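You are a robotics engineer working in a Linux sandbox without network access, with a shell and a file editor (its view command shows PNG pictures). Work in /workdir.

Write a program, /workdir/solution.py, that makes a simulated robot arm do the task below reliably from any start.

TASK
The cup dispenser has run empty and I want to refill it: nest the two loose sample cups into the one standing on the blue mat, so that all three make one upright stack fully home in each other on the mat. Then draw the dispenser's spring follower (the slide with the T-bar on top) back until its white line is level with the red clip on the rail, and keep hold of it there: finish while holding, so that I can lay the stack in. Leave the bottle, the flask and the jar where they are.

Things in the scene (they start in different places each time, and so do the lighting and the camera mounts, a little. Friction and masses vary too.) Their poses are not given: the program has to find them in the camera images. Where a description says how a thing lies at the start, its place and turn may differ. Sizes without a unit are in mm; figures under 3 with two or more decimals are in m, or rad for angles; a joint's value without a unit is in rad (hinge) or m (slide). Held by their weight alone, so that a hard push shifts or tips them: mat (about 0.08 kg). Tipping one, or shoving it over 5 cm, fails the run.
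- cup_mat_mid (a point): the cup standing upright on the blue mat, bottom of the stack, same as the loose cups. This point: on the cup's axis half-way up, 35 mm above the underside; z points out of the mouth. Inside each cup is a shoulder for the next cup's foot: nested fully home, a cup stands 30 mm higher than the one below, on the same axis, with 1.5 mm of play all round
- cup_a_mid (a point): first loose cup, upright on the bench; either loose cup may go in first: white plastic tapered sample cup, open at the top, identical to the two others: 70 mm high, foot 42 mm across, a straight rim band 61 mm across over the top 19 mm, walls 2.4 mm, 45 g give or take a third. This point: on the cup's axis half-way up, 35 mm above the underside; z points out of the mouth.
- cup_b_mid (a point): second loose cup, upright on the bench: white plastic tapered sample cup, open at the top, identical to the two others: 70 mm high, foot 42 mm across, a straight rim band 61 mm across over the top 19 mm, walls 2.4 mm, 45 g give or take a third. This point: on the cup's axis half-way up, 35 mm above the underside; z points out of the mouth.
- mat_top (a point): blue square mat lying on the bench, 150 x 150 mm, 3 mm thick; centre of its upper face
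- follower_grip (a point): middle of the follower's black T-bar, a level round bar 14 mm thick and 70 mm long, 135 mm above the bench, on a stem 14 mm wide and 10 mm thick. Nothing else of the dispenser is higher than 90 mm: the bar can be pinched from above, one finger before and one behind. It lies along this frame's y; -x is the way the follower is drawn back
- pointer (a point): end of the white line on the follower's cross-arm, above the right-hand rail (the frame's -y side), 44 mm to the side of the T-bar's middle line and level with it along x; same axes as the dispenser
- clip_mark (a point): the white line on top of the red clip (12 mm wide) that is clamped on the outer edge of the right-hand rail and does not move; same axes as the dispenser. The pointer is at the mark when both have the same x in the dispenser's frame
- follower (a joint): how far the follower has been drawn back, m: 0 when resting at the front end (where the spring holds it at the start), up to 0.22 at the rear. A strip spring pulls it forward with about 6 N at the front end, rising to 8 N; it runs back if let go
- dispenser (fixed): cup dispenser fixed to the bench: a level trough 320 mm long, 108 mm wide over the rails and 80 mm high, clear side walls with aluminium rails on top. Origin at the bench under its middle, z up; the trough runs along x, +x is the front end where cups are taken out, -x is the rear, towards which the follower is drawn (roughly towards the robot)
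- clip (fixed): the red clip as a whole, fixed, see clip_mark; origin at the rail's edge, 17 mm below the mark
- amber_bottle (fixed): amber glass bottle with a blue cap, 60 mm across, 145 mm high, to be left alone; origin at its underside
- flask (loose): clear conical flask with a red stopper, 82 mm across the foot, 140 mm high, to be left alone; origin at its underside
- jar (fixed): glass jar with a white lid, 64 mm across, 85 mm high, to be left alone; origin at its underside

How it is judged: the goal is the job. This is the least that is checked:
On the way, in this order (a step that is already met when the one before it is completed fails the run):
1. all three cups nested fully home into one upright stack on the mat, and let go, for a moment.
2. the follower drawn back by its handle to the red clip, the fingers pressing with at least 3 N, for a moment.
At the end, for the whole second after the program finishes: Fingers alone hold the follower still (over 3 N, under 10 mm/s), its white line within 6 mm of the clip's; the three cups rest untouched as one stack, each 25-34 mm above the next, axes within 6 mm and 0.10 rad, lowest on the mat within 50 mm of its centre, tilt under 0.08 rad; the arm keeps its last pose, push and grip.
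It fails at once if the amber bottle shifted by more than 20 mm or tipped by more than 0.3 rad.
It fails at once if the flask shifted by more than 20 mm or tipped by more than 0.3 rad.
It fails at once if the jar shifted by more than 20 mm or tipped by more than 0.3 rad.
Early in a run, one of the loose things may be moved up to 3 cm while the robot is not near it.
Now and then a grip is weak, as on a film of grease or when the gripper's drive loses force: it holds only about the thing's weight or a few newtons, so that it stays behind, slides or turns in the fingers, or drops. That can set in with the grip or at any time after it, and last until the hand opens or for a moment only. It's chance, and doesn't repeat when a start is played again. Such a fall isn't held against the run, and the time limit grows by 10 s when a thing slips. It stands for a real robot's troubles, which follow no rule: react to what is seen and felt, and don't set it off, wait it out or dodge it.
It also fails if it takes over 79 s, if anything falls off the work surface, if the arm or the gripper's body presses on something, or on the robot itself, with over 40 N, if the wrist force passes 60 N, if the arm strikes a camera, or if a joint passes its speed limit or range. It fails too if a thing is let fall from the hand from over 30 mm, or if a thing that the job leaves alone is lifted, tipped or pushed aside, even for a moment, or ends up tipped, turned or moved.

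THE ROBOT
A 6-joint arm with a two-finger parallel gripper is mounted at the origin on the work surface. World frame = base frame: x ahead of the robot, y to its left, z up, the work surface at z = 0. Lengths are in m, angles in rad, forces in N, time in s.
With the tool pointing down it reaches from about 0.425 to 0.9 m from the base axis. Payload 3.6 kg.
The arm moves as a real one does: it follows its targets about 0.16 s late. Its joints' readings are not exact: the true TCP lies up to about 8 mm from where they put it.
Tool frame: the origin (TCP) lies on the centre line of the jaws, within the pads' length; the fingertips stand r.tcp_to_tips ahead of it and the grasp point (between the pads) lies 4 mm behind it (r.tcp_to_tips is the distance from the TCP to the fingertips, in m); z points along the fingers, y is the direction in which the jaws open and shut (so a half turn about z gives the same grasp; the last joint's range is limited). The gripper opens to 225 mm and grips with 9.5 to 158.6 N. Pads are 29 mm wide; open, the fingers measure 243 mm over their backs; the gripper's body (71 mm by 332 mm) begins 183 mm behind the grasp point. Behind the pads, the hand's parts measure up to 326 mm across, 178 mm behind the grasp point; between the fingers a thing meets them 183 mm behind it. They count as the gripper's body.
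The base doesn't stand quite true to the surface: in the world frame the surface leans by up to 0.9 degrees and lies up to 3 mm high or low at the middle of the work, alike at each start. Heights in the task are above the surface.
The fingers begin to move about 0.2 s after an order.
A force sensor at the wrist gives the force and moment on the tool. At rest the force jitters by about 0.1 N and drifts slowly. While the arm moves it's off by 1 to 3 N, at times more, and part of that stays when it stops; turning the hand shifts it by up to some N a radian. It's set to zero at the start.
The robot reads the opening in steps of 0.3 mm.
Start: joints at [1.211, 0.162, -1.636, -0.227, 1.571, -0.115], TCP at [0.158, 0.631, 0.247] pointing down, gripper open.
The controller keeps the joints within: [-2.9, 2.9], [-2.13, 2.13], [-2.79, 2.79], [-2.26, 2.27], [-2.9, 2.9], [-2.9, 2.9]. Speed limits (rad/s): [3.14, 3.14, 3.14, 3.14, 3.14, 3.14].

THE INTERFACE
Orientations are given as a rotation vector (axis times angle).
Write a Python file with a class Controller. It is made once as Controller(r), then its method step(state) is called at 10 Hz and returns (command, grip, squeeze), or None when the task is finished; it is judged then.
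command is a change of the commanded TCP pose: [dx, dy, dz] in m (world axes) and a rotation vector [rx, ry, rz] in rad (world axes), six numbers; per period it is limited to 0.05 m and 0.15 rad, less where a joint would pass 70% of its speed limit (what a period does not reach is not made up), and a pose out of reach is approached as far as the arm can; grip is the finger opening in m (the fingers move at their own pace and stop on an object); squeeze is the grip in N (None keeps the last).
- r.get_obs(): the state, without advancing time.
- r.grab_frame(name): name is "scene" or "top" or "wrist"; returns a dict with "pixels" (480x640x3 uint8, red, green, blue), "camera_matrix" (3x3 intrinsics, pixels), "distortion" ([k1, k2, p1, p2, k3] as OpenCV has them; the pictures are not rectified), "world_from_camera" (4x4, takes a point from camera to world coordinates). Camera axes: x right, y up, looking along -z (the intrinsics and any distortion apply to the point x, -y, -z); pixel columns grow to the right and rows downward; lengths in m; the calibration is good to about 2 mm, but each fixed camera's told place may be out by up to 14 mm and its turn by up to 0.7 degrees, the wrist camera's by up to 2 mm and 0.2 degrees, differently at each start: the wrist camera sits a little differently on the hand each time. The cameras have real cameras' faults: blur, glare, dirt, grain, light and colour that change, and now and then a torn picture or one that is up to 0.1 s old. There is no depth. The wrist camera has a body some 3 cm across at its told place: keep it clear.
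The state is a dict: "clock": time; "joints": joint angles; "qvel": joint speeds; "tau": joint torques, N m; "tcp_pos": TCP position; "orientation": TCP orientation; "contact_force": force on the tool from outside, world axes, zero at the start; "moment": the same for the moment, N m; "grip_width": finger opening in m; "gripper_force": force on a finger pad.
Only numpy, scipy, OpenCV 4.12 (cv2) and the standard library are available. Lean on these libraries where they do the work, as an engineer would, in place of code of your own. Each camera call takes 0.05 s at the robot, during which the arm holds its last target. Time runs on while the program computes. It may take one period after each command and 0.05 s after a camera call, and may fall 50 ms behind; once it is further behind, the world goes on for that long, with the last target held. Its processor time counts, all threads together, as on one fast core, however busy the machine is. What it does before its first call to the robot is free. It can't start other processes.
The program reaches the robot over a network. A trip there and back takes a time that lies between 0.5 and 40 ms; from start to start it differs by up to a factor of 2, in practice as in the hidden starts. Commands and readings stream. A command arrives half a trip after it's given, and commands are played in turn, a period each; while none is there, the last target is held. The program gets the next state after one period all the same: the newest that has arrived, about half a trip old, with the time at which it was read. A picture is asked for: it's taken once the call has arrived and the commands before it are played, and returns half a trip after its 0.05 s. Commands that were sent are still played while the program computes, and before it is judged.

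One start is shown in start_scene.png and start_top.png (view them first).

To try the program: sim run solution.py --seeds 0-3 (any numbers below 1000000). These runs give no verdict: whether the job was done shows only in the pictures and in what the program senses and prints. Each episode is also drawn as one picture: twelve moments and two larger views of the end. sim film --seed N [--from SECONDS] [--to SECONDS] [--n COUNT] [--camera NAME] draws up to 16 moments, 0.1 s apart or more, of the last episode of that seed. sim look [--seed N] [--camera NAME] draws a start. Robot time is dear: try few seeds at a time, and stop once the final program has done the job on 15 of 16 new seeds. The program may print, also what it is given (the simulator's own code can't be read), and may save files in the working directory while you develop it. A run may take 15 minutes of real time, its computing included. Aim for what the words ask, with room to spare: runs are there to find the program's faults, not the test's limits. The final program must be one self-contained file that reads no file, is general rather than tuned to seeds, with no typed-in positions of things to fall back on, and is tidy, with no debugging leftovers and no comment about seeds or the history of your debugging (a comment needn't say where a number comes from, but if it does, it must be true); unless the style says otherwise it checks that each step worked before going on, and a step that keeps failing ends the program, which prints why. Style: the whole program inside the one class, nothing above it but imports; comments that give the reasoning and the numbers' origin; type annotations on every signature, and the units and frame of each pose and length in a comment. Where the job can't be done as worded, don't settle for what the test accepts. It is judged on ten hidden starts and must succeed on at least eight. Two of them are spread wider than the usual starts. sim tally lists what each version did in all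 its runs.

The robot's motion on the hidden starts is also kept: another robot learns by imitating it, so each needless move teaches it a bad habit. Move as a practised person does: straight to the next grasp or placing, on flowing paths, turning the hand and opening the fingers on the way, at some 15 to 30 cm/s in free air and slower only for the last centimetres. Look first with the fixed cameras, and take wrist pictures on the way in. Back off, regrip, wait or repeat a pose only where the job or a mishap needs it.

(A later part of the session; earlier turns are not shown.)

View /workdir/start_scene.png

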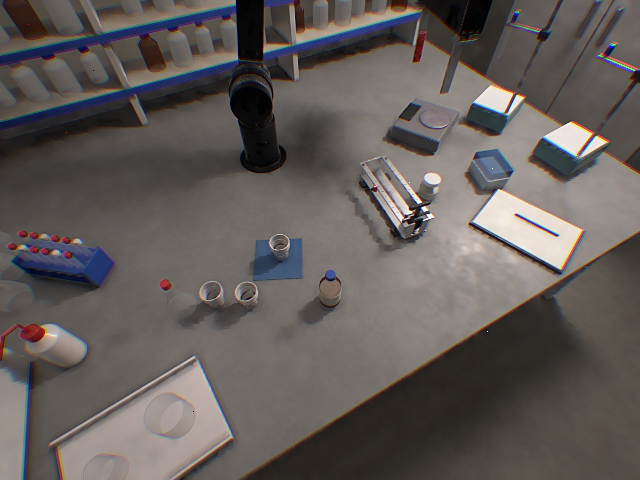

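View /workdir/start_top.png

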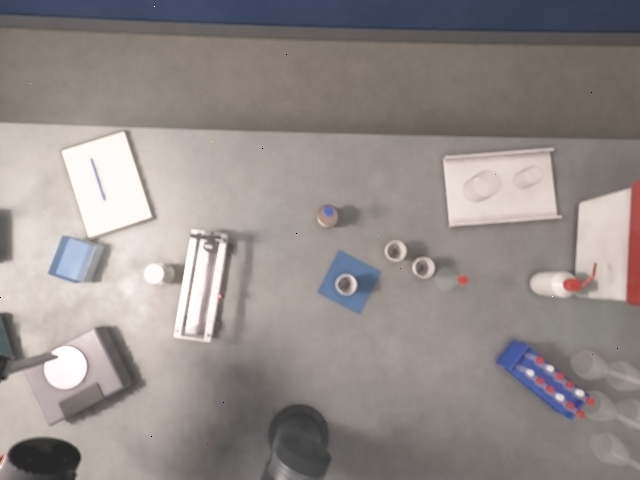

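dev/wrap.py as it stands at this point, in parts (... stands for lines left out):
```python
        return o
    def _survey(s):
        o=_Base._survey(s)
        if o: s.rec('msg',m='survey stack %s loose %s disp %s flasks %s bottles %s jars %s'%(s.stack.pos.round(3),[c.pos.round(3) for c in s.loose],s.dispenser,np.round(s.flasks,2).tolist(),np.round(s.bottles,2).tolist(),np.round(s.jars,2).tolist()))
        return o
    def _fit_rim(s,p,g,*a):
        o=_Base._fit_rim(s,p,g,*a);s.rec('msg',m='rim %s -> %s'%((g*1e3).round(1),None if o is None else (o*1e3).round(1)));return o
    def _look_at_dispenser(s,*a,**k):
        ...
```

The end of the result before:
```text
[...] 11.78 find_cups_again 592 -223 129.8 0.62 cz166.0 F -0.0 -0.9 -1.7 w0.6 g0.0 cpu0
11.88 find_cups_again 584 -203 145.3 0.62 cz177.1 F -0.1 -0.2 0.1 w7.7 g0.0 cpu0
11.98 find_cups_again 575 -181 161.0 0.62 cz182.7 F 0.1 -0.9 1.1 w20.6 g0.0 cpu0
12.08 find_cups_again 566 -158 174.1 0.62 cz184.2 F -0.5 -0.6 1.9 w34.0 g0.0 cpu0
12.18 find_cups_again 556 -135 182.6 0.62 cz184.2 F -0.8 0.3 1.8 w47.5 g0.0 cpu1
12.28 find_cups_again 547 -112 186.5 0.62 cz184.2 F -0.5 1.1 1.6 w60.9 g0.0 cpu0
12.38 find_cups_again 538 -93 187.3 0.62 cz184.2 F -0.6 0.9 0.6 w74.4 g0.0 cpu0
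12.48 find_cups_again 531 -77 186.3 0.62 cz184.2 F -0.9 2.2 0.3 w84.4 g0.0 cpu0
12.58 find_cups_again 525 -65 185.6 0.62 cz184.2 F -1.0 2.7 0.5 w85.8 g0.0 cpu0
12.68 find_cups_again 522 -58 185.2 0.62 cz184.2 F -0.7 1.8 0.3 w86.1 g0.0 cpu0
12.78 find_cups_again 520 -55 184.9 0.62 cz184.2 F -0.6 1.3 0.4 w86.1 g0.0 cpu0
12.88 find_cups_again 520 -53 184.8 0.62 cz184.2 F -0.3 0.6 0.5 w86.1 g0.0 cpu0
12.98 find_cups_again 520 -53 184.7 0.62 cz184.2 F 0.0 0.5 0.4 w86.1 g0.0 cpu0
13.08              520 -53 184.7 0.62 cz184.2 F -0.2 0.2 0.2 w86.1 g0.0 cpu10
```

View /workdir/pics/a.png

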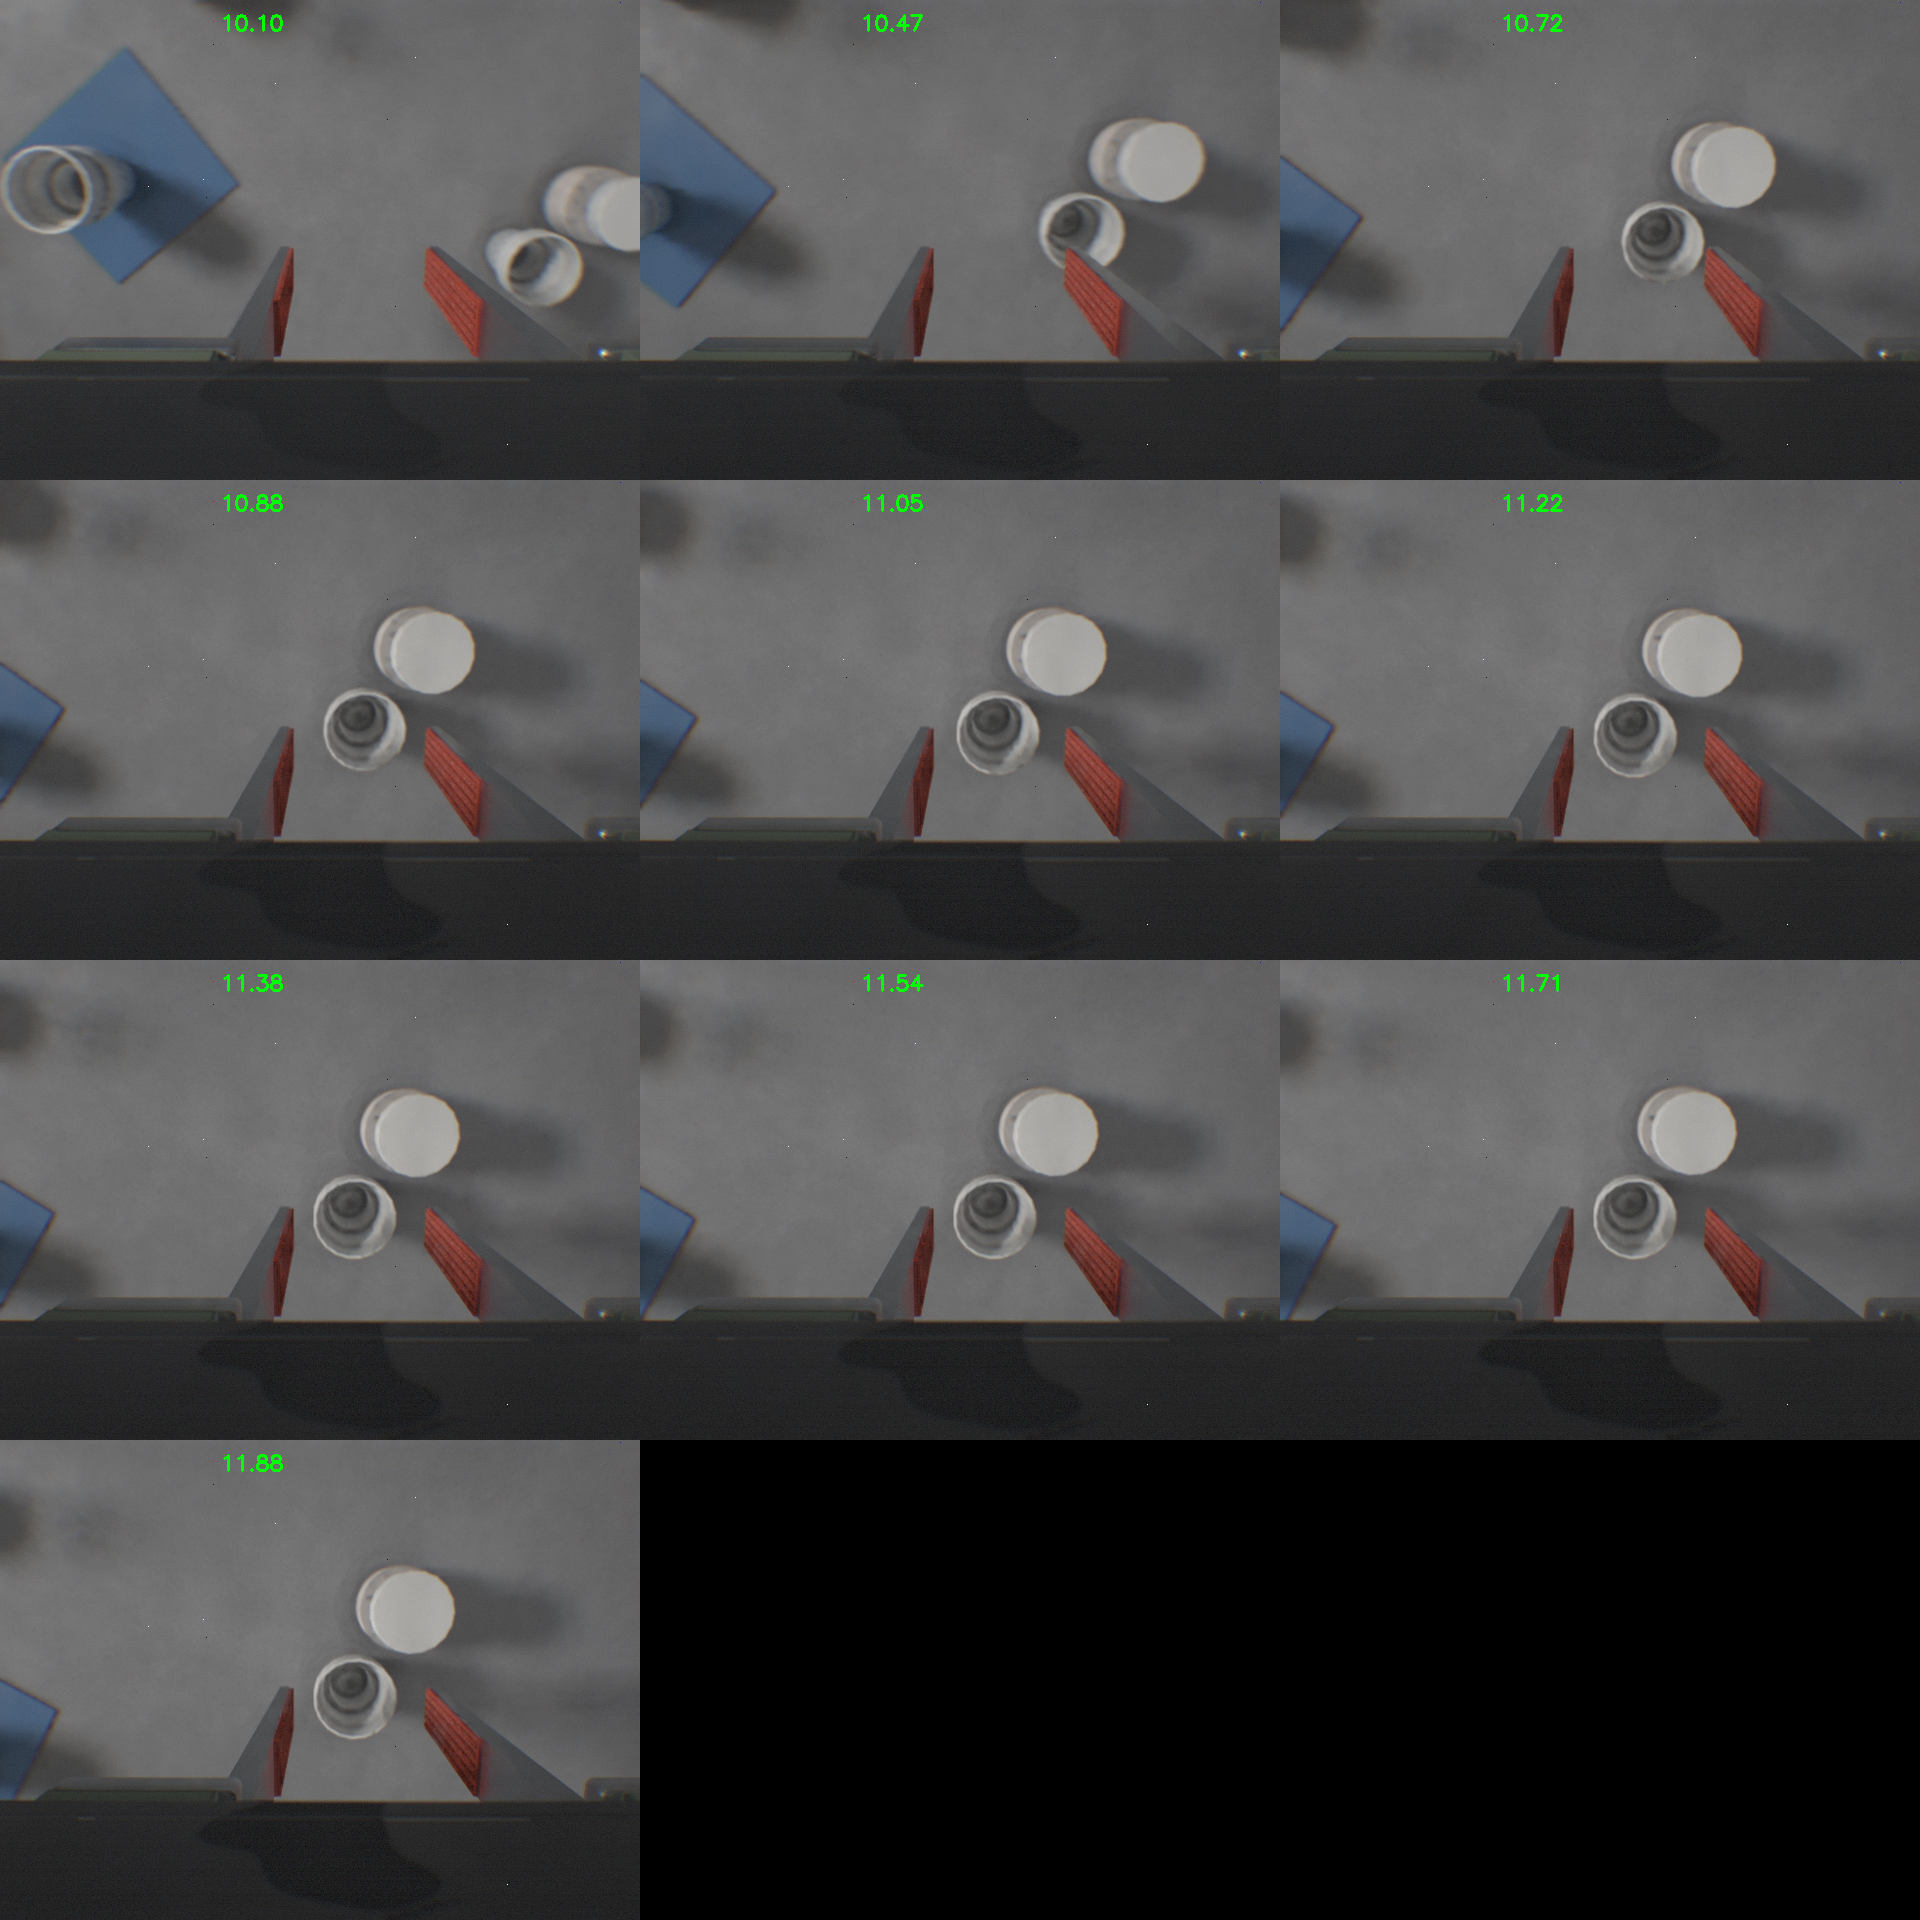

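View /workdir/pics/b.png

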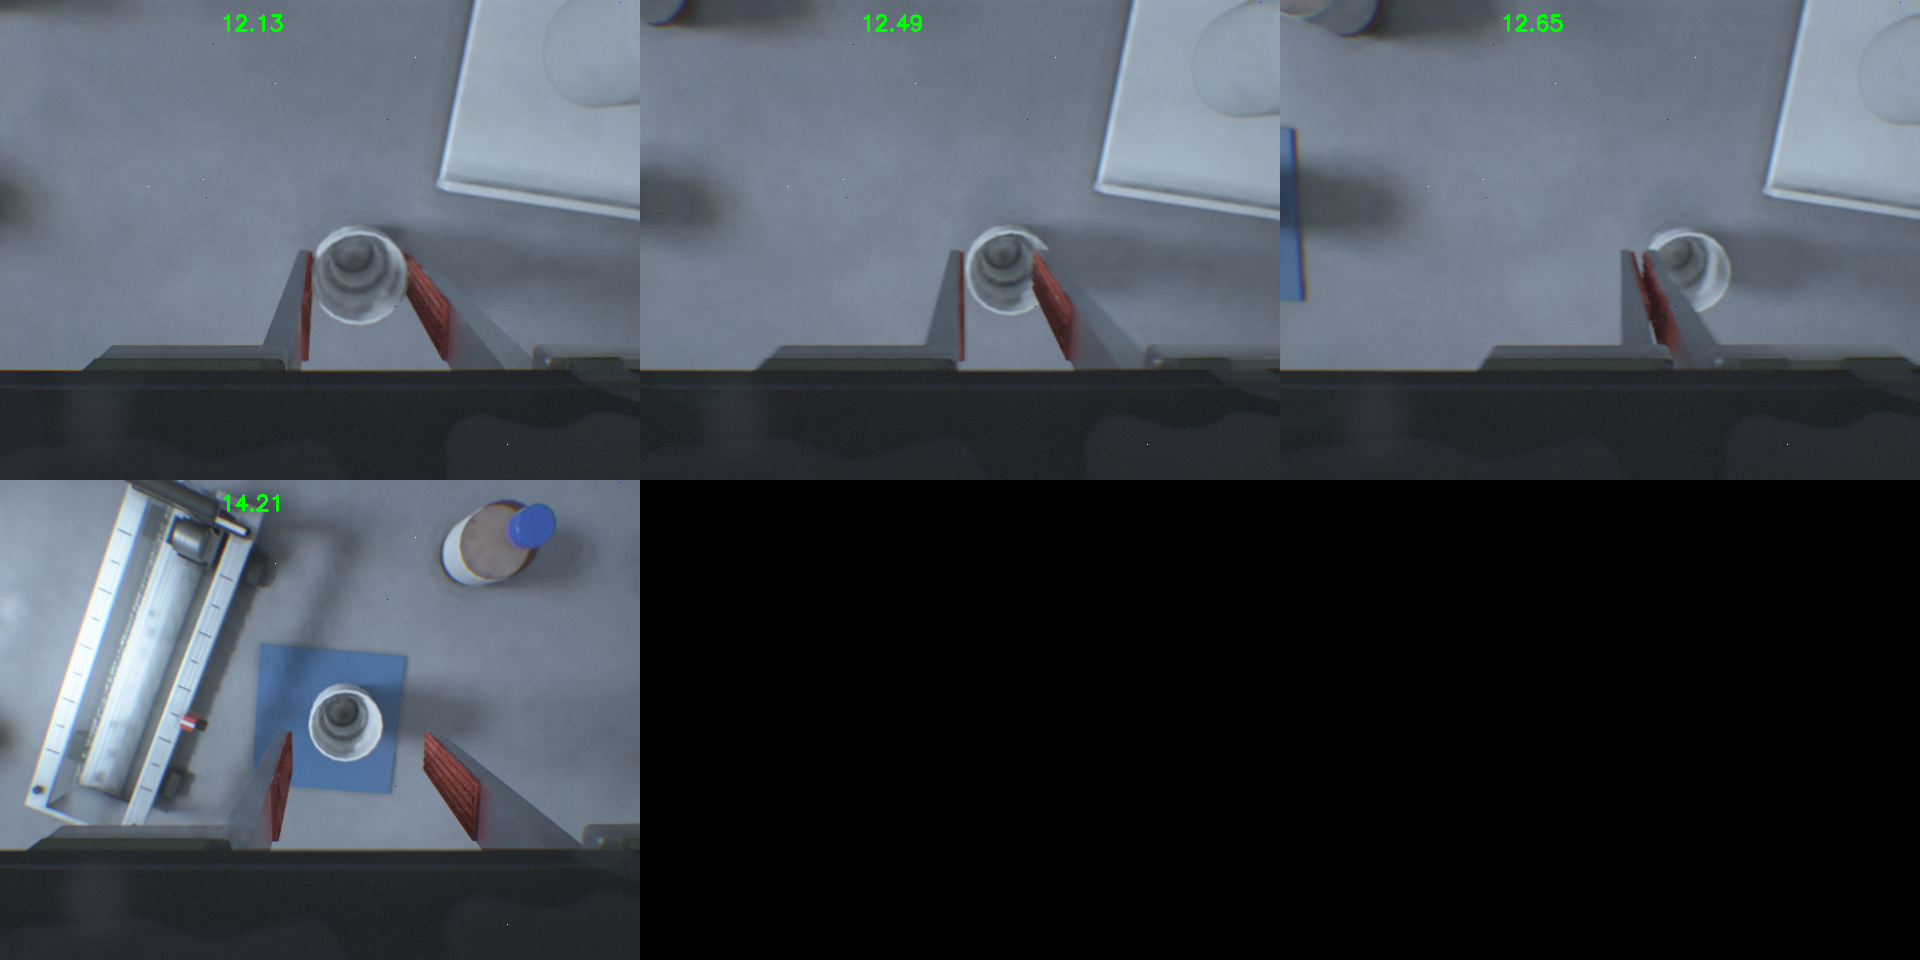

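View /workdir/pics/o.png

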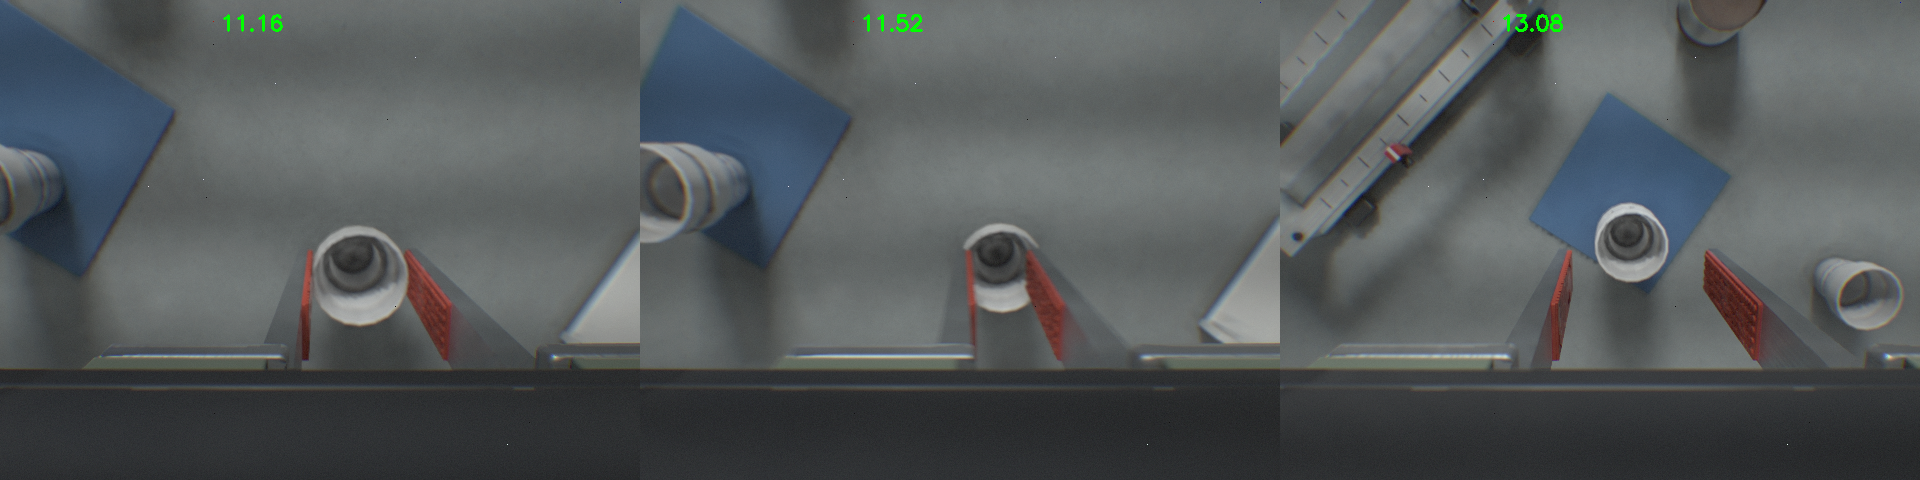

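```bash
cd /workdir/dev; python3 - <<'E'
from ed import *
block("        mishaps = 0\n","    def _draw(",'''        mishaps = 0
        while self.loose:
            cup = min(self.loose, key=lambda other: np.linalg.norm(other.pos - self.stack.pos))
            trouble = (yield from self._pick(cup)) or (yield from self._nest())
            self.loose = [other for other in self.loose if other is not cup]
            if trouble:
                mishaps += 1
                if mishaps > self.TRIES:
                    raise RuntimeError(f"the cups cannot be stacked: {trouble}")
                print(f"Trying again: {trouble}.")
                yield from self._recover_cup()

        for _ in range(self.TRIES):
            trouble = (yield from self._take_bar()) or (yield from self._draw())
            if not trouble:
                return
            print(f"Trying again: {trouble}.")
            yield from self._let_bar_go()
        raise RuntimeError(f"the follower cannot be held at the clip: {trouble}")

    def _pick(self, cup: Record) -> Steps:
        """Grips a standing cup by its rim band. Returns what went wrong, or None."""
        self.opening, self.squeeze = self.CUP_OPENING, self.CUP_SQUEEZE
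        yaw = self._free_yaw(cup, self.pose[3])

        def tips_at(over_rim: float) -> np.ndarray:
            return np.r_[cup.pos + [0, 0, over_rim + self.r.tcp_to_tips], yaw, 0.0]

        def look() -> None:
            nonlocal yaw
            self._look_at_cups(cup)
            if self._room(cup, np.array([yaw]))[0] < 0.012:  # something has been moved
                yaw = self._free_yaw(cup, yaw)

        cup.sightings = 0
        if not (yield from self._travel(lambda: tips_at(0.03), look, lambda: cup.sightings >= 2)):
            return "the cup is not where it was seen"
        if (yield from self._lower(tips_at(-self.CUP_BITE), self.NEAR, 10.0)):
            return "the fingers met something beside the cup"
        if not (yield from self._close(2 * self.RIM_RADIUS)):
            return "the fingers have no firm hold of the cup"
        self.loose = [other for other in self.loose if other is not cup]
        self.held = self._rotation(self.pose).inv().apply(cup.pos - self.state["tcp_pos"])
        self.held[1] = self._camera_bias()
        return None

    def _nest(self) -> Steps:
        """Carries the held cup into the stack and lets go. Returns what went wrong, or None."""
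        stack, yaw = self.stack, self._free_yaw(self.stack, self.pose[3])
        gripped_at = self.state["tcp_pos"][2]

        def rim_at(over_stack: float, back: float = 0.0) -> np.ndarray:
            # Stack and held cup are measured by the same camera, so its mounting error cancels.
            offset = self._rotation(np.r_[0, 0, 0, yaw, 0]).apply(self.held + [back, 0, 0])
            return np.r_[stack.pos + [0, 0, over_stack] - offset, yaw, 0.0]

        def above() -> np.ndarray:
            # Straight above it the held cup hides the stack: stay 7 cm short until it has been seen.
            return rim_at(self.CUP_HEIGHT + self.CLEARANCE, 0.07 if stack.sightings == 0 else 0.0)

        def slipping() -> bool:
            # A weak grip is renewed while the cup is still at the bench; once it is up, the stack is
            # the nearest place to put it down.
            weak = not self._firm(2 * self.RIM_RADIUS)
            return self._cup_gone() or (weak and self.state["tcp_pos"][2] < gripped_at + 0.015)

        if not (yield from self._travel(above, lambda: self._look_at_cups(stack), lambda: stack.sightings > 0, slipping)):
            if slipping():
                return "the cup slipped in the fingers"
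            raise RuntimeError("the wrist camera does not find the cup on the mat")
        # The creep runs from 6 mm above to 8 mm below where home should be, in case the heights are out.
        felt = ((yield from self._lower(rim_at(self.NEST_RISE + 0.006), self.NEAR, 8.0))
                or (yield from self._lower(rim_at(self.NEST_RISE - 0.008), self.CREEP, 3.5)))
        if self._cup_gone():
            return "the cup slipped out of the fingers"
        home = stack.pos + [0, 0, self.NEST_RISE]
        reached = self.state["tcp_pos"][2] - self.held[2]
        seated = felt and abs(reached - home[2]) < 0.007 and self._firm(2 * self.RIM_RADIUS)
        if seated:
            home[2] = reached
        yield from self._open(self.CUP_OPENING, 2 * self.RIM_RADIUS)
        self.held = None

        # A cup that has caught on the step inside the one below stands 2 cm too high.
        self.way = [Record(pose=self.lead + [0, 0, self.CLEARANCE, 0, 0], speed=self.NEAR)]
        for _ in range(8):
            rim = self._fit_rim(self._wrist_picture(), home, 0.012)
            seen_home = rim is not None and abs(rim[2] - home[2]) < 0.01 and np.linalg.norm((rim - home)[:2]) < 0.007
            if seen_home or (seated and rim is None):
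                self._grow_stack(home, 0.001 if seated else 0.004)
                return None
            yield self._tick()
        return "the cup is not home in the stack"

    def _grow_stack(self, rim: np.ndarray, height_error: float) -> None:
        """Notes one more cup in the stack, with its rim's centre at `rim`, good to `height_error` m in z."""
        self.stack = self._cup(rim, height_error)
        self.stack.sightings = 1
        self.stacked += 1

    def _cup_gone(self) -> bool:
        return self.held is not None and self.state["grip_width"] < 2 * self.RIM_RADIUS - 0.008

    def _recover_cup(self) -> Steps:
        """After a mishap, finds the cup it happened to: in the stack after all, or loose again."""
        place = self.state["tcp_pos"][:2]
        self._halt(self.pose)
        # Fingers that have shut on nothing may be inside the cup, so they rise before they open.
        if self.state["grip_width"] > 2 * self.RIM_RADIUS - 0.008:
            yield from self._open(self.CUP_OPENING, 2 * self.RIM_RADIUS)
        self.held = None
        yield from self._move(self.lead + [0, 0, 0.05, 0, 0], 0.18)
        self.opening = self.CUP_OPENING
        # Then from farther up, and set back so that the place is in the middle of the picture.
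        ahead = self._axes(self.pose[3])[0]
        for back, height in ((0.0, 0.0), (0.05, 0.21), (0.05, 0.32)):
            if height:
                self.way = self._route(np.r_[place - back * ahead, height, self.pose[3], 0.0])
            yield from self._settle()
            for _ in range(2):
                if self._look_for_lost_cup(place):
                    return
                yield self._tick()
        raise RuntimeError("a cup is lost or has fallen over")

    def _take_bar(self) -> Steps:
        """Pinches the T-bar, with the camera over the clip's rail. Returns what went wrong, or None."""
        unit = self.dispenser

        def tips_at(over_bar: float) -> np.ndarray:
            # Aiming 2 mm to the rear makes a small error draw on the spring, not push on the stop.
            place = self._on_trough(unit.reach - 0.002 + self._camera_bias(), 0.0)
            height = self._bench_height() + self.BAR_HEIGHT + over_bar + self.r.tcp_to_tips
            return np.r_[place, height, unit.yaw - np.pi / 2, 0.0]

        def look() -> None:
            to_go = tips_at(0.0) - self.lead
            if np.linalg.norm(to_go[:2]) < 0.2 and self.lead[2] > self.stack.pos[2] + self.CLEARANCE:
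                self.opening, self.squeeze = self.BAR_OPENING, self.BAR_SQUEEZE
                if np.linalg.norm(to_go[:2]) < 0.13 and abs(to_go[3]) < 0.6:  # or else the hand hides the rail
                    self._look_at_dispenser()

        unit.sightings = 0
        if not (yield from self._travel(lambda: tips_at(0.035), look, lambda: unit.sightings >= 2)):
            return "the wrist camera does not find the pointer and the clip"
        self.bar_at_rest = tips_at(-self.BAR_BITE)
        if (yield from self._lower(self.bar_at_rest, self.NEAR, 10.0)):
            return "the fingers met something beside the bar"
        if not (yield from self._close(self.BAR_THICKNESS)):
            return "the fingers have no firm hold of the bar"
        return None

''')
rep("""                yield from self._open(self.BAR_THICKNESS + 0.012, self.BAR_THICKNESS)
""","""                yield from self._open(self.state["grip_width"] + 0.014, self.state["grip_width"])
""")
block("    def _let_bar_go","    # ------------------------------------------------------------------ gripper",'''    def _let_bar_go(self) -> Steps:
        """Takes a bar that is still between the fingers back to its rest, opens, and rises clear."""
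        self._halt(self.pose)
        low = self.pose[2] < self._bench_height() + self.BAR_HEIGHT
        if low and self.state["grip_width"] > self.BAR_THICKNESS - 0.004:
            yield from self._move(np.r_[self.bar_at_rest[:2], self.pose[2:]], self.NEAR)
            yield from self._settle()
            yield from self._open(self.BAR_OPENING, self.BAR_THICKNESS)
        yield from self._move(self.lead + [0, 0, 0.05, 0, 0], self.NEAR)

''')
block("    def _steer","    def _at_rest","")
block("    def _travel","    def _obstacles",'''    def _move(self, goal: np.ndarray, speed: float) -> Steps:
        """Goes straight to the pose `goal` at `speed` m/s; the next move blends into its end."""
        self.way = [Record(pose=goal, speed=speed)]
        while self.way:
            yield self._tick()

    def _settle(self) -> Steps:
        """Finishes the path and lets the arm come to rest."""
        while self.way:
            yield self._tick()
        for _ in range(10):
            if not self._at_rest():
                yield self._tick()

    def _travel(self, aim: Callable[[], np.ndarray], look: Callable[[], None], sure: Callable[[], bool],
                abort: Callable[[], bool] = lambda: False) -> Steps:
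        """Moves through free air to the pose `aim()`, planning anew after each `look()` on the way.

        It waits there only for as long as the target is not `sure()`. Returns whether it got there and is.
        """
        self.way = self._route(aim())
        rise, waited = self.way[0], 0
        for _ in range(150):
            if abort() or waited > 10:
                break
            # A picture holds the arm for 0.05 s, so only every third period has one.
            if self.ticks % 3 == 0 or not self.way:
                look()
                if not self.way and sure() and np.abs(aim() - self.lead).max() < 0.004:
                    return True
                waited += not self.way
                if not self.way or self.way[0] is not rise:
                    self.way = self._route(aim())
            yield self._tick()
        return False

    def _lower(self, goal: np.ndarray, speed: float, limit: float) -> Steps:
        """Goes down to the pose `goal` at `speed` m/s. Stops and returns True on `limit` N from below.

        It also stops if the held cup is lost. Only a creep waits for the arm to arrive.
        """
        if speed > self.CREEP:
            self.free_force = self.state["contact_force"]
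        # The last sideways correction is made before the descent starts.
        self._shift(np.r_[goal[:2] - self.lead[:2], 0, 0, 0])
        self.way = [Record(pose=goal, speed=speed)]
        late = 0
        while self.way or (speed <= self.CREEP and late < 6):
            late += not self.way
            yield self._tick()
            if self.state["contact_force"][2] - self.free_force[2] > limit or self._cup_gone():
                # The target has run ahead of the arm: take it back, and 1 mm more to ease the push.
                self._halt(np.r_[self.pose[:2], self.state["tcp_pos"][2] + 0.001, self.pose[3:]])
                return True
        return False

    def _route(self, goal: np.ndarray) -> list[Record]:
        """Waypoints from the lead point to the pose `goal`: a string pulled taut over all in the way."""
        start = self.lead
        if np.linalg.norm((goal - start)[:2]) < 0.01:
            return [Record(pose=goal, speed=self.NEAR)]
        share = np.linspace(0.0, 1.0, 41)
        path = start + share[:, None] * (goal - start)
        # The turn is done before the end of the way, so the last pictures are taken at the final yaw.
        path[:, 3:] = start[3:] + np.minimum(share / 0.8, 1.0)[:, None] * (goal - start)[3:]
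        # Bow the path outwards where it would pass inside the arm's nearest reach.
        radius = np.linalg.norm(path[:, :2], axis=1)
        bow = 4 * share * (1 - share)
        lack = min(self.NEAREST, radius[0], radius[-1]) - radius
        path[:, :2] *= (1 + bow * max(0.0, (lack[1:-1] / bow[1:-1]).max()) / radius)[:, None]

        hang = self.r.tcp_to_tips if self.held is None else self.held[2] + self.CUP_HEIGHT
        span = (self.opening if self.held is None else 2 * self.RIM_RADIUS) / 2 + self.FINGER_THICKNESS
        floor = np.full(len(share), min(start[2], goal[2]))
        floor[0] = max(start[2], self._bench_height() + hang + self.CLEARANCE)  # straight up off the bench
        floor[-1] = goal[2]
        for x, y, size, top in self._obstacles():
            close = np.hypot(path[:, 0] - x, path[:, 1] - y) < size + span + self.CLEARANCE
            floor[close] = np.maximum(floor[close], top + hang + self.CLEARANCE)
        outline = np.vstack([np.c_[share, floor], [[0.0, -1.0], [1.0, -1.0]]])
        corners = sorted(k for k in ConvexHull(outline).vertices if k < len(share))
        path[:, 2] = np.interp(share, share[corners], floor[corners])

        points = np.vstack([start, path, goal])
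        to_go = np.cumsum(np.linalg.norm(np.diff(points[:, :3], axis=0), axis=1)[::-1])[::-1]
        speeds = np.interp(to_go, [0.02, 0.07], [self.NEAR, self.FAST])
        speeds[0] = 0.18  # the rise at the start
        return [Record(pose=pose, speed=speed) for pose, speed in zip(points[1:], speeds)]

''')
rep("    TRIES = 4\n","    NEAREST = 0.43  # m from the base axis; the arm reaches in to about 0.425\n    TRIES = 4\n")
rep("TURN_RATE = 1.25  # rad/s; with steering added it stays under 0.15 rad a period","TURN_RATE = 1.35  # rad/s, under the limit of 0.15 rad a period")
block("        rows += [[*place, 0.030, 0.145]","        reach = self.dispenser.reach",'''        rows += [[*thing.place, *cylinder] for thing in self.bystanders for cylinder in self.SHAPES[thing.kind]]
''')
rep("    # Measured in wrist pictures",'''    # Things to be left alone, as upright cylinders (radius, top); the flask is a cone with a thin neck.
    SHAPES = {"bottle": [(0.030, 0.145)], "jar": [(0.032, 0.085)], "flask": [(0.041, 0.060), (0.026, 0.140)]}
    # Measured in wrist pictures''')
block("    def _room","    # ------------------------------------------------------------------ geometry",'''    def _room(self, cup: Record, yaws: np.ndarray) -> np.ndarray:
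        """For each yaw, the gap in m between the open fingers around a cup and its neighbours."""
        others = self._obstacles(cup)
        others = others[others[:, 3] > cup.pos[2] - self.CUP_BITE - 0.005]
        jaw = (self.CUP_OPENING + self.FINGER_THICKNESS) / 2 * np.c_[np.sin(yaws), -np.cos(yaws)]
        fingers = cup.pos[:2] + np.stack([jaw, -jaw])
        gaps = np.linalg.norm(fingers[:, :, None] - others[:, :2], axis=-1) - others[:, 2]
        return gaps.min(axis=(0, 2)) - 0.015  # half a pad's width

    def _free_yaw(self, cup: Record, now: float) -> float:
        """A yaw that leaves the fingers room around a cup and costs little turning from the yaw `now`."""
        # The last joint is near 0 when the yaw points away from the base; 2.3 rad is well within its range.
        yaws = np.arctan2(cup.pos[1], cup.pos[0]) + np.linspace(-2.3, 2.3, 93)
        yaws = np.append(yaws, np.clip(now, yaws[0], yaws[-1]))
        # Costs are in rad of turning. Each cm short of 3 cm of room is worth 3 rad.
        cost = np.abs(yaws - now) + 300 * np.maximum(0.03 - self._room(cup, yaws), 0.0)
        if cup is not self.stack:
            # The turn for the T-bar is still to come, and the empty hand has time for a part of it.
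            cost += 1.05 * np.abs(yaws - (self.dispenser.yaw - np.pi / 2))
            # The camera sees the stack past the held cup only if it lies ahead or to the side.
            bearing = np.arctan2(*(self.stack.pos - cup.pos)[1::-1])
            cost += 5 * np.maximum(0.2 - np.cos(yaws - bearing), 0.0)
        return float(yaws[cost.argmin()])

''')
block("        def apart_from_work","    def _blue_share",'''        known = [cup.pos[:2] for cup in [self.stack, *self.loose]]
        known += [self._on_trough(self.dispenser.reach - back, 0.0) for back in np.linspace(0.0, 0.28, 15)]
        # Look-alikes among the clutter are kept, since an obstacle too many does no harm.
        self.bystanders = []
        high = plans(0.137)
        for kind, views, least, most in (("flask", high, 0.08, 3), ("bottle", high, 0.1, 3), ("jar", low, 0.3, 1)):
            places = self._peaks(in_both([self._top_score(kind, *view) for view in views]), middle, cell, least)
            places = [place for place in places if np.linalg.norm(known - place, axis=1).min() > 0.06]
            self.bystanders += [Record(kind=kind, place=place) for place in places[:most]]
        return True

    def _top_score(self, kind: str, view: np.ndarray, seen: np.ndarray) -> np.ndarray:
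        """Response, in a coarse plan, to the jar's white lid, the flask's red stopper or the bottle's blue cap."""
        if kind == "jar":
            return -self._ring(self._edges(view, seen), 0.032 / self.COARSE)
        red, blue = self._colours(view, seen)
        return self._spots(red if kind == "flask" else blue, 0.013 / self.COARSE)

''')
block("        for k, flask in enumerate","    def _look_at_held_cup",'''        for thing in self.bystanders:
            top = np.r_[thing.place, self.SHAPES[thing.kind][-1][1] - 0.003]
            if self._in_view(camera, top):
                view, seen = self._plan(picture, top, top[2], (0.09, 0.09), self.COARSE)
                if seen[35:-35, 35:-35].all():
                    # Only the flask is loose; the others are within the survey's error.
                    margin, least = {"flask": (20, 0.15), "bottle": (30, 0.15), "jar": (30, 0.5)}[thing.kind]
                    score = self._top_score(thing.kind, view, seen)[margin:-margin, margin:-margin]
                    thing.place = (self._peaks(score, top, self.COARSE, least) or [thing.place])[0]

    def _look_for_lost_cup(self, place: np.ndarray) -> bool:
        """Looks for a cup in the stack or within 25 cm of `place` (world x, y), and notes it if found."""
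        picture = self._wrist_picture()
        eye = picture["world_from_camera"][:3, 3]
        # In the stack it is either home or standing on the step at the bottom of the rim band.
        for rise in (self.NEST_RISE, self.CUP_HEIGHT - self.BAND_HEIGHT):
            guess = self.stack.pos + [0, 0, rise]
            rim = self._fit_rim(picture, guess, 0.02)
            if rim is not None and abs(rim[2] - guess[2]) < 0.01:
                if rise == self.NEST_RISE:
                    self._grow_stack(rim, 0.004)
                else:
                    self.loose.append(self._cup(rim))
                return True
        for cup in [self.stack, *self.loose]:
            if self._in_view(picture["world_from_camera"], cup.pos):
                self._mask(picture, self._cup_outline(cup.pos, [0, 0, -1]))
        for thing in self.bystanders:
            if thing.kind == "jar" and np.linalg.norm(thing.place - place) < 0.3:
                self._mask(picture, self._cup_outline(np.r_[thing.place, 0.085], [0, 0, -1], 0.008))
        guess = np.r_[place, self._bench_height() + self.CUP_HEIGHT]
        rim = self._fit_rim(picture, guess, 0.2)
        if rim is not None and abs(rim[2] - guess[2]) < 0.015:
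            self.loose.append(self._cup(np.r_[rim[:2], guess[2]]))
            return True
        return False

    def _cup_outline(self, rim: np.ndarray, down: list[float], margin: float = 0.002) -> np.ndarray:
        """Points that span a cup, `margin` m oversize, from its rim's centre and the z direction of its foot."""
        turn = np.linspace(0, 2 * np.pi, 24)
        circle = np.c_[np.cos(turn), np.sin(turn), 0 * turn]
        outline = ((self.RIM_RADIUS, 0.0), (self.RIM_RADIUS, self.BAND_HEIGHT), (self.FOOT_RADIUS, self.CUP_HEIGHT))
        return np.vstack([rim + depth * np.array(down) + (radius + margin) * circle for radius, depth in outline])

''')
block("        turn = np.linspace(0, 2 * np.pi, 24)\n        circle = np.c_[np.cos(turn), np.sin(turn), 0 * turn]\n        outline = ((self.RIM_RADIUS, 0.0), (self.RIM_RADIUS, self.BAND_HEIGHT), (self.FOOT_RADIUS, self.CUP_HEIGHT))\n        self._mask","    def _fit_rim",'''        self._mask(self._from_tool(picture), self._cup_outline(self.held, [0, 0, 1]))

''')
block("            self._mask(picture, np.array([[x, side","        picture[\"pixels\"][332",'''            finger = [[x, side * y, z] for x in (-0.0175, 0.0175) for z in (0.011, -0.18)
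                      for y in (half - 0.003, half + (0.010 if z > 0 else 0.018))]
            self._mask(self._from_tool(picture), np.array(finger))
''')
block("    def _mask","        hull = cv2",'''    def _from_tool(self, picture: dict) -> dict:
        """The same wrist picture, sharing its pixels, with the tool frame in place of the world."""
        return dict(picture, world_from_camera=self.tool_from_camera)

    def _mask(self, picture: dict, points: np.ndarray) -> None:
        """Masks the convex body spanned by `points` out of a picture."""
        corners = self._project(picture, points)
''')
save()
E
cd ..; python3 - <<'E'
s=open('dev/wrap.py').read()
a=s.index("        if o: s.rec('msg',m='survey");b=s.index("        return o",a)
s=s[:a]+"        if o: s.rec('msg',m='survey stack %s loose %s disp %s by %s'%(s.stack.pos.round(3),[c.pos.round(3) for c in s.loose],s.dispenser,[(t.kind,t.place.round(3)) for t in s.bystanders]))\n"+s[b:]
open('dev/wrap.py','w').write(s)
s=open('dev/sv.py').read()
s=s[:s.index("'F',np")]+"[(t.kind[0],t.place.round(2).tolist()) for t in c.bystanders])\n"
open('dev/sv.py','w').write(s)
E
python3 dev/sv.py | grep -v True
cat > dev/drop.py <<'E'

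_B2=Controller
class Controller(_B2):
    """forces one drop of the first cup, at a distance from the stack that depends on the start"""
    dropped=0
    def step(s,st):
        o=_B2.step(s,st)
        if o is None: return o
        if s.held is not None and s.dropped==0 and st['tcp_pos'][2]>0.1:
            if not hasattr(s,'at'): s.at=[0.19,0.15,0.11,0.08][int(s.tag)%4];print('drop at',s.at)
            if np.linalg.norm(s.lead[:2]-s.stack.pos[:2])<s.at: s.dropped=1
        if 0<s.dropped<3:
            s.dropped+=1;return o[0],0.066,o[2]
        return o
E
dev/run.sh 5; dev/run.sh 6-9 dev/drop.py
```

```text
     [0.504 0.116] -0.30 0.142 [('f', [0.43, 0.47]), ('f', [0.2, -0.66]), ('b', [0.71, -0.03]), ('b', [0.29, -0.59]), ('b', [0.23, -0.66]), ('j', [0.53, -0.43])]
     [0.454 0.214] 0.28 0.154 [('f', [0.56, -0.37]), ('f', [0.27, -0.66]), ('f', [0.22, -0.66]), ('b', [0.73, -0.01]), ('b', [0.31, -0.58]), ('b', [0.24, -0.66]), ('j', [0.42, 0.49])]
     [0.51  0.174] -0.24 0.144 [('f', [0.46, 0.39]), ('f', [0.28, -0.66]), ('f', [0.22, -0.66]), ('b', [0.71, -0.02]), ('b', [0.31, -0.58]), ('b', [0.31, -0.62]), ('j', [0.47, -0.49])]
     [0.5   0.198] 0.05 0.162 [('f', [0.59, 0.4]), ('b', [0.73, -0.01]), ('b', [0.31, -0.6]), ('j', [0.4, -0.48])]
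     [0.466 0.196] -0.26 0.146 [('f', [0.46, -0.52]), ('b', [0.7, -0.02]), ('b', [0.29, -0.59]), ('j', [0.52, 0.4])]
     [0.442 0.194] -0.13 0.164 [('f', [0.59, 0.38]), ('b', [0.72, -0.11]), ('b', [0.3, -0.59]), ('b', [0.24, -0.66]), ('j', [0.46, -0.42])]
     [0.404 0.146] -0.06 0.130 [('f', [0.52, 0.37]), ('b', [0.81, -0.03]), ('b', [0.31, -0.6]), ('j', [0.41, -0.44])]
     [0.51  0.112] -0.17 0.158 [('f', [0.44, -0.51]), ('f', [0.21, -0.66]), ('f', [0.27, -0.66]), ('b', [0.71, -0.1]), ('b', [0.3, -0.59]), ('b', [0.24, -0.66]), ('j', [0.41, 0.41])]
     [0.53  0.198] 0.17 0.140 [('f', [0.49, -0.48]), ('b', [0.76, -0.17]), ('b', [0.31, -0.6]), ('b', [0.31, -0.63]), ('j', [0.48, 0.39])]
     [0.47  0.166] 0.18 0.146 [('f', [0.55, -0.54]), ('f', [0.27, -0.66]), ('f', [0.22, -0.66]), ('b', [0.71, -0.18]), ('b', [0.31, -0.58]), ('b', [0.24, -0.66]), ('j', [0.53, 0.47])]
     [0.542 0.094] -0.21 0.150 [('f', [0.27, -0.66]), ('f', [0.21, -0.66]), ('f', [0.59, 0.41]), ('b', [0.71, -0.19]), ('b', [0.3, -0.58]), ('b', [0.24, -0.66]), ('j', [0.46, -0.47])]
     [0.396 0.17 ] -0.27 0.162 [('f', [0.41, 0.51]), ('b', [0.68, 0.0]), ('b', [0.29, -0.6]), ('j', [0.49, -0.5])]
seed 5: ran (24.04 s, 0.11 s of it while the program computed)
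  peaks (forces smoothed over 0.04 s; joint_speed as a share of its limit): {'wrist_N': 22.98, 'joint_speed': 0.54}
  printed:
    tag 46979
    Done: the cups are stacked and the follower is held at the clip.
seed 5 drawn, picture: /workdir/pics/film_29_5.png
1 run
seed 6: ran (29.16 s, 0.15 s of it while the program computed)
  peaks (forces smoothed over 0.04 s; joint_speed as a share of its limit): {'wrist_N': 22.24, 'joint_speed': 0.52}
  printed:
    tag 49331
    drop at 0.08
    Trying again: the cup slipped in the fingers.
    Trying again: the cup is not home in the stack.
    Done: the cups are stacked and the follower is held at the clip.
seed 7: ran (27.11 s, 0.16 s of it while the program computed)
  peaks (forces smoothed over 0.04 s; joint_speed as a share of its limit): {'wrist_N': 24.05, 'joint_speed': 0.48}
  printed:
    tag 45051
    drop at 0.08
    Trying again: the cup slipped in the fingers.
    Done: the cups are stacked and the follower is held at the clip.
seed 8: ran (34.81 s, 0.12 s of it while the program computed)
  peaks (forces smoothed over 0.04 s; joint_speed as a share of its limit): {'wrist_N': 24.47, 'joint_speed': 0.43}
  printed:
    tag 49145
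    drop at 0.15
    Trying again: the cup slipped in the fingers.
    Traceback (most recent call last):
      File "/workdir/dev/logged.py", line 922, in step
        try: o=_Base.step(s,st)
               ~~~~~~~~~~^^^^^^
      File "/workdir/dev/logged.py", line 79, in step
        return next(self.job), self.opening, self.squeeze
               ~~~~^^^^^^^^^^
      File "/workdir/dev/logged.py", line 111, in _job
        trouble = (yield from self._take_bar()) or (yield from self._draw())
                                                    ^^^^^^^^^^^^^^^^^^^^^^^
      File "/workdir/dev/logged.py", line 275, in _draw
        elif self._at_rest() and self._look_at_dispenser(drawn=True):
                                 ~~~~~~~~~~~~~~~~~~~~~~~^^^^^^^^^^^^
      File "/workdir/dev/logged.py", line 936, in _look_at_dispenser
        o=_Base._look_at_dispenser(s,*a,**k);s.rec('msg',m='disp %s %s'%(o,s.dispenser));return o
      File "/workdir/dev/logged.py", line 868, in _look_at_dispenser
        unit, picture, cell = self.dispenser, self._wrist_picture(), 0.0005
                                              ~~~~~~~~~~~~~~~~~~~^^
      File "/workdir/dev/logged.py", line 529, in _wrist_picture
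        picture = self._picture("wrist")
      File "/workdir/dev/logged.py", line 523, in _picture
        picture = dict(self.r.grab_frame(name))
                       ~~~~~~~~~~~~~~~~~^^^^^^
      File "/workdir/dev/logged.py", line 912, in grab_frame
        s.rec('frame',name=n,f=f);return f
        ~~~~~^^^^^^^^^^^^^^^^^^^^
      File "/workdir/dev/logged.py", line 918, in rec
        for b in s.buf:_pk.dump(b,s.fh)
                       ~~~~~~~~^^^^^^^^
    OSError: [Errno 27] File too large
seed 9: ran (24.72 s, 0.15 s of it while the program computed)
  peaks (forces smoothed over 0.04 s; joint_speed as a share of its limit): {'wrist_N': 20.1, 'joint_speed': 0.41}
  printed:
    tag 47504
    drop at 0.19
    Trying again: the cup slipped in the fingers.
    Trying again: the cup is not where it was seen.
    Stopped: a cup is lost or has fallen over.
seed 6 drawn, picture: /workdir/pics/film_33_6.png
seed 7 drawn, picture: /workdir/pics/film_33_7.png
seed 8 drawn, picture: /workdir/pics/film_33_8.png
seed 9 drawn, picture: /workdir/pics/film_33_9.png
4 run
```

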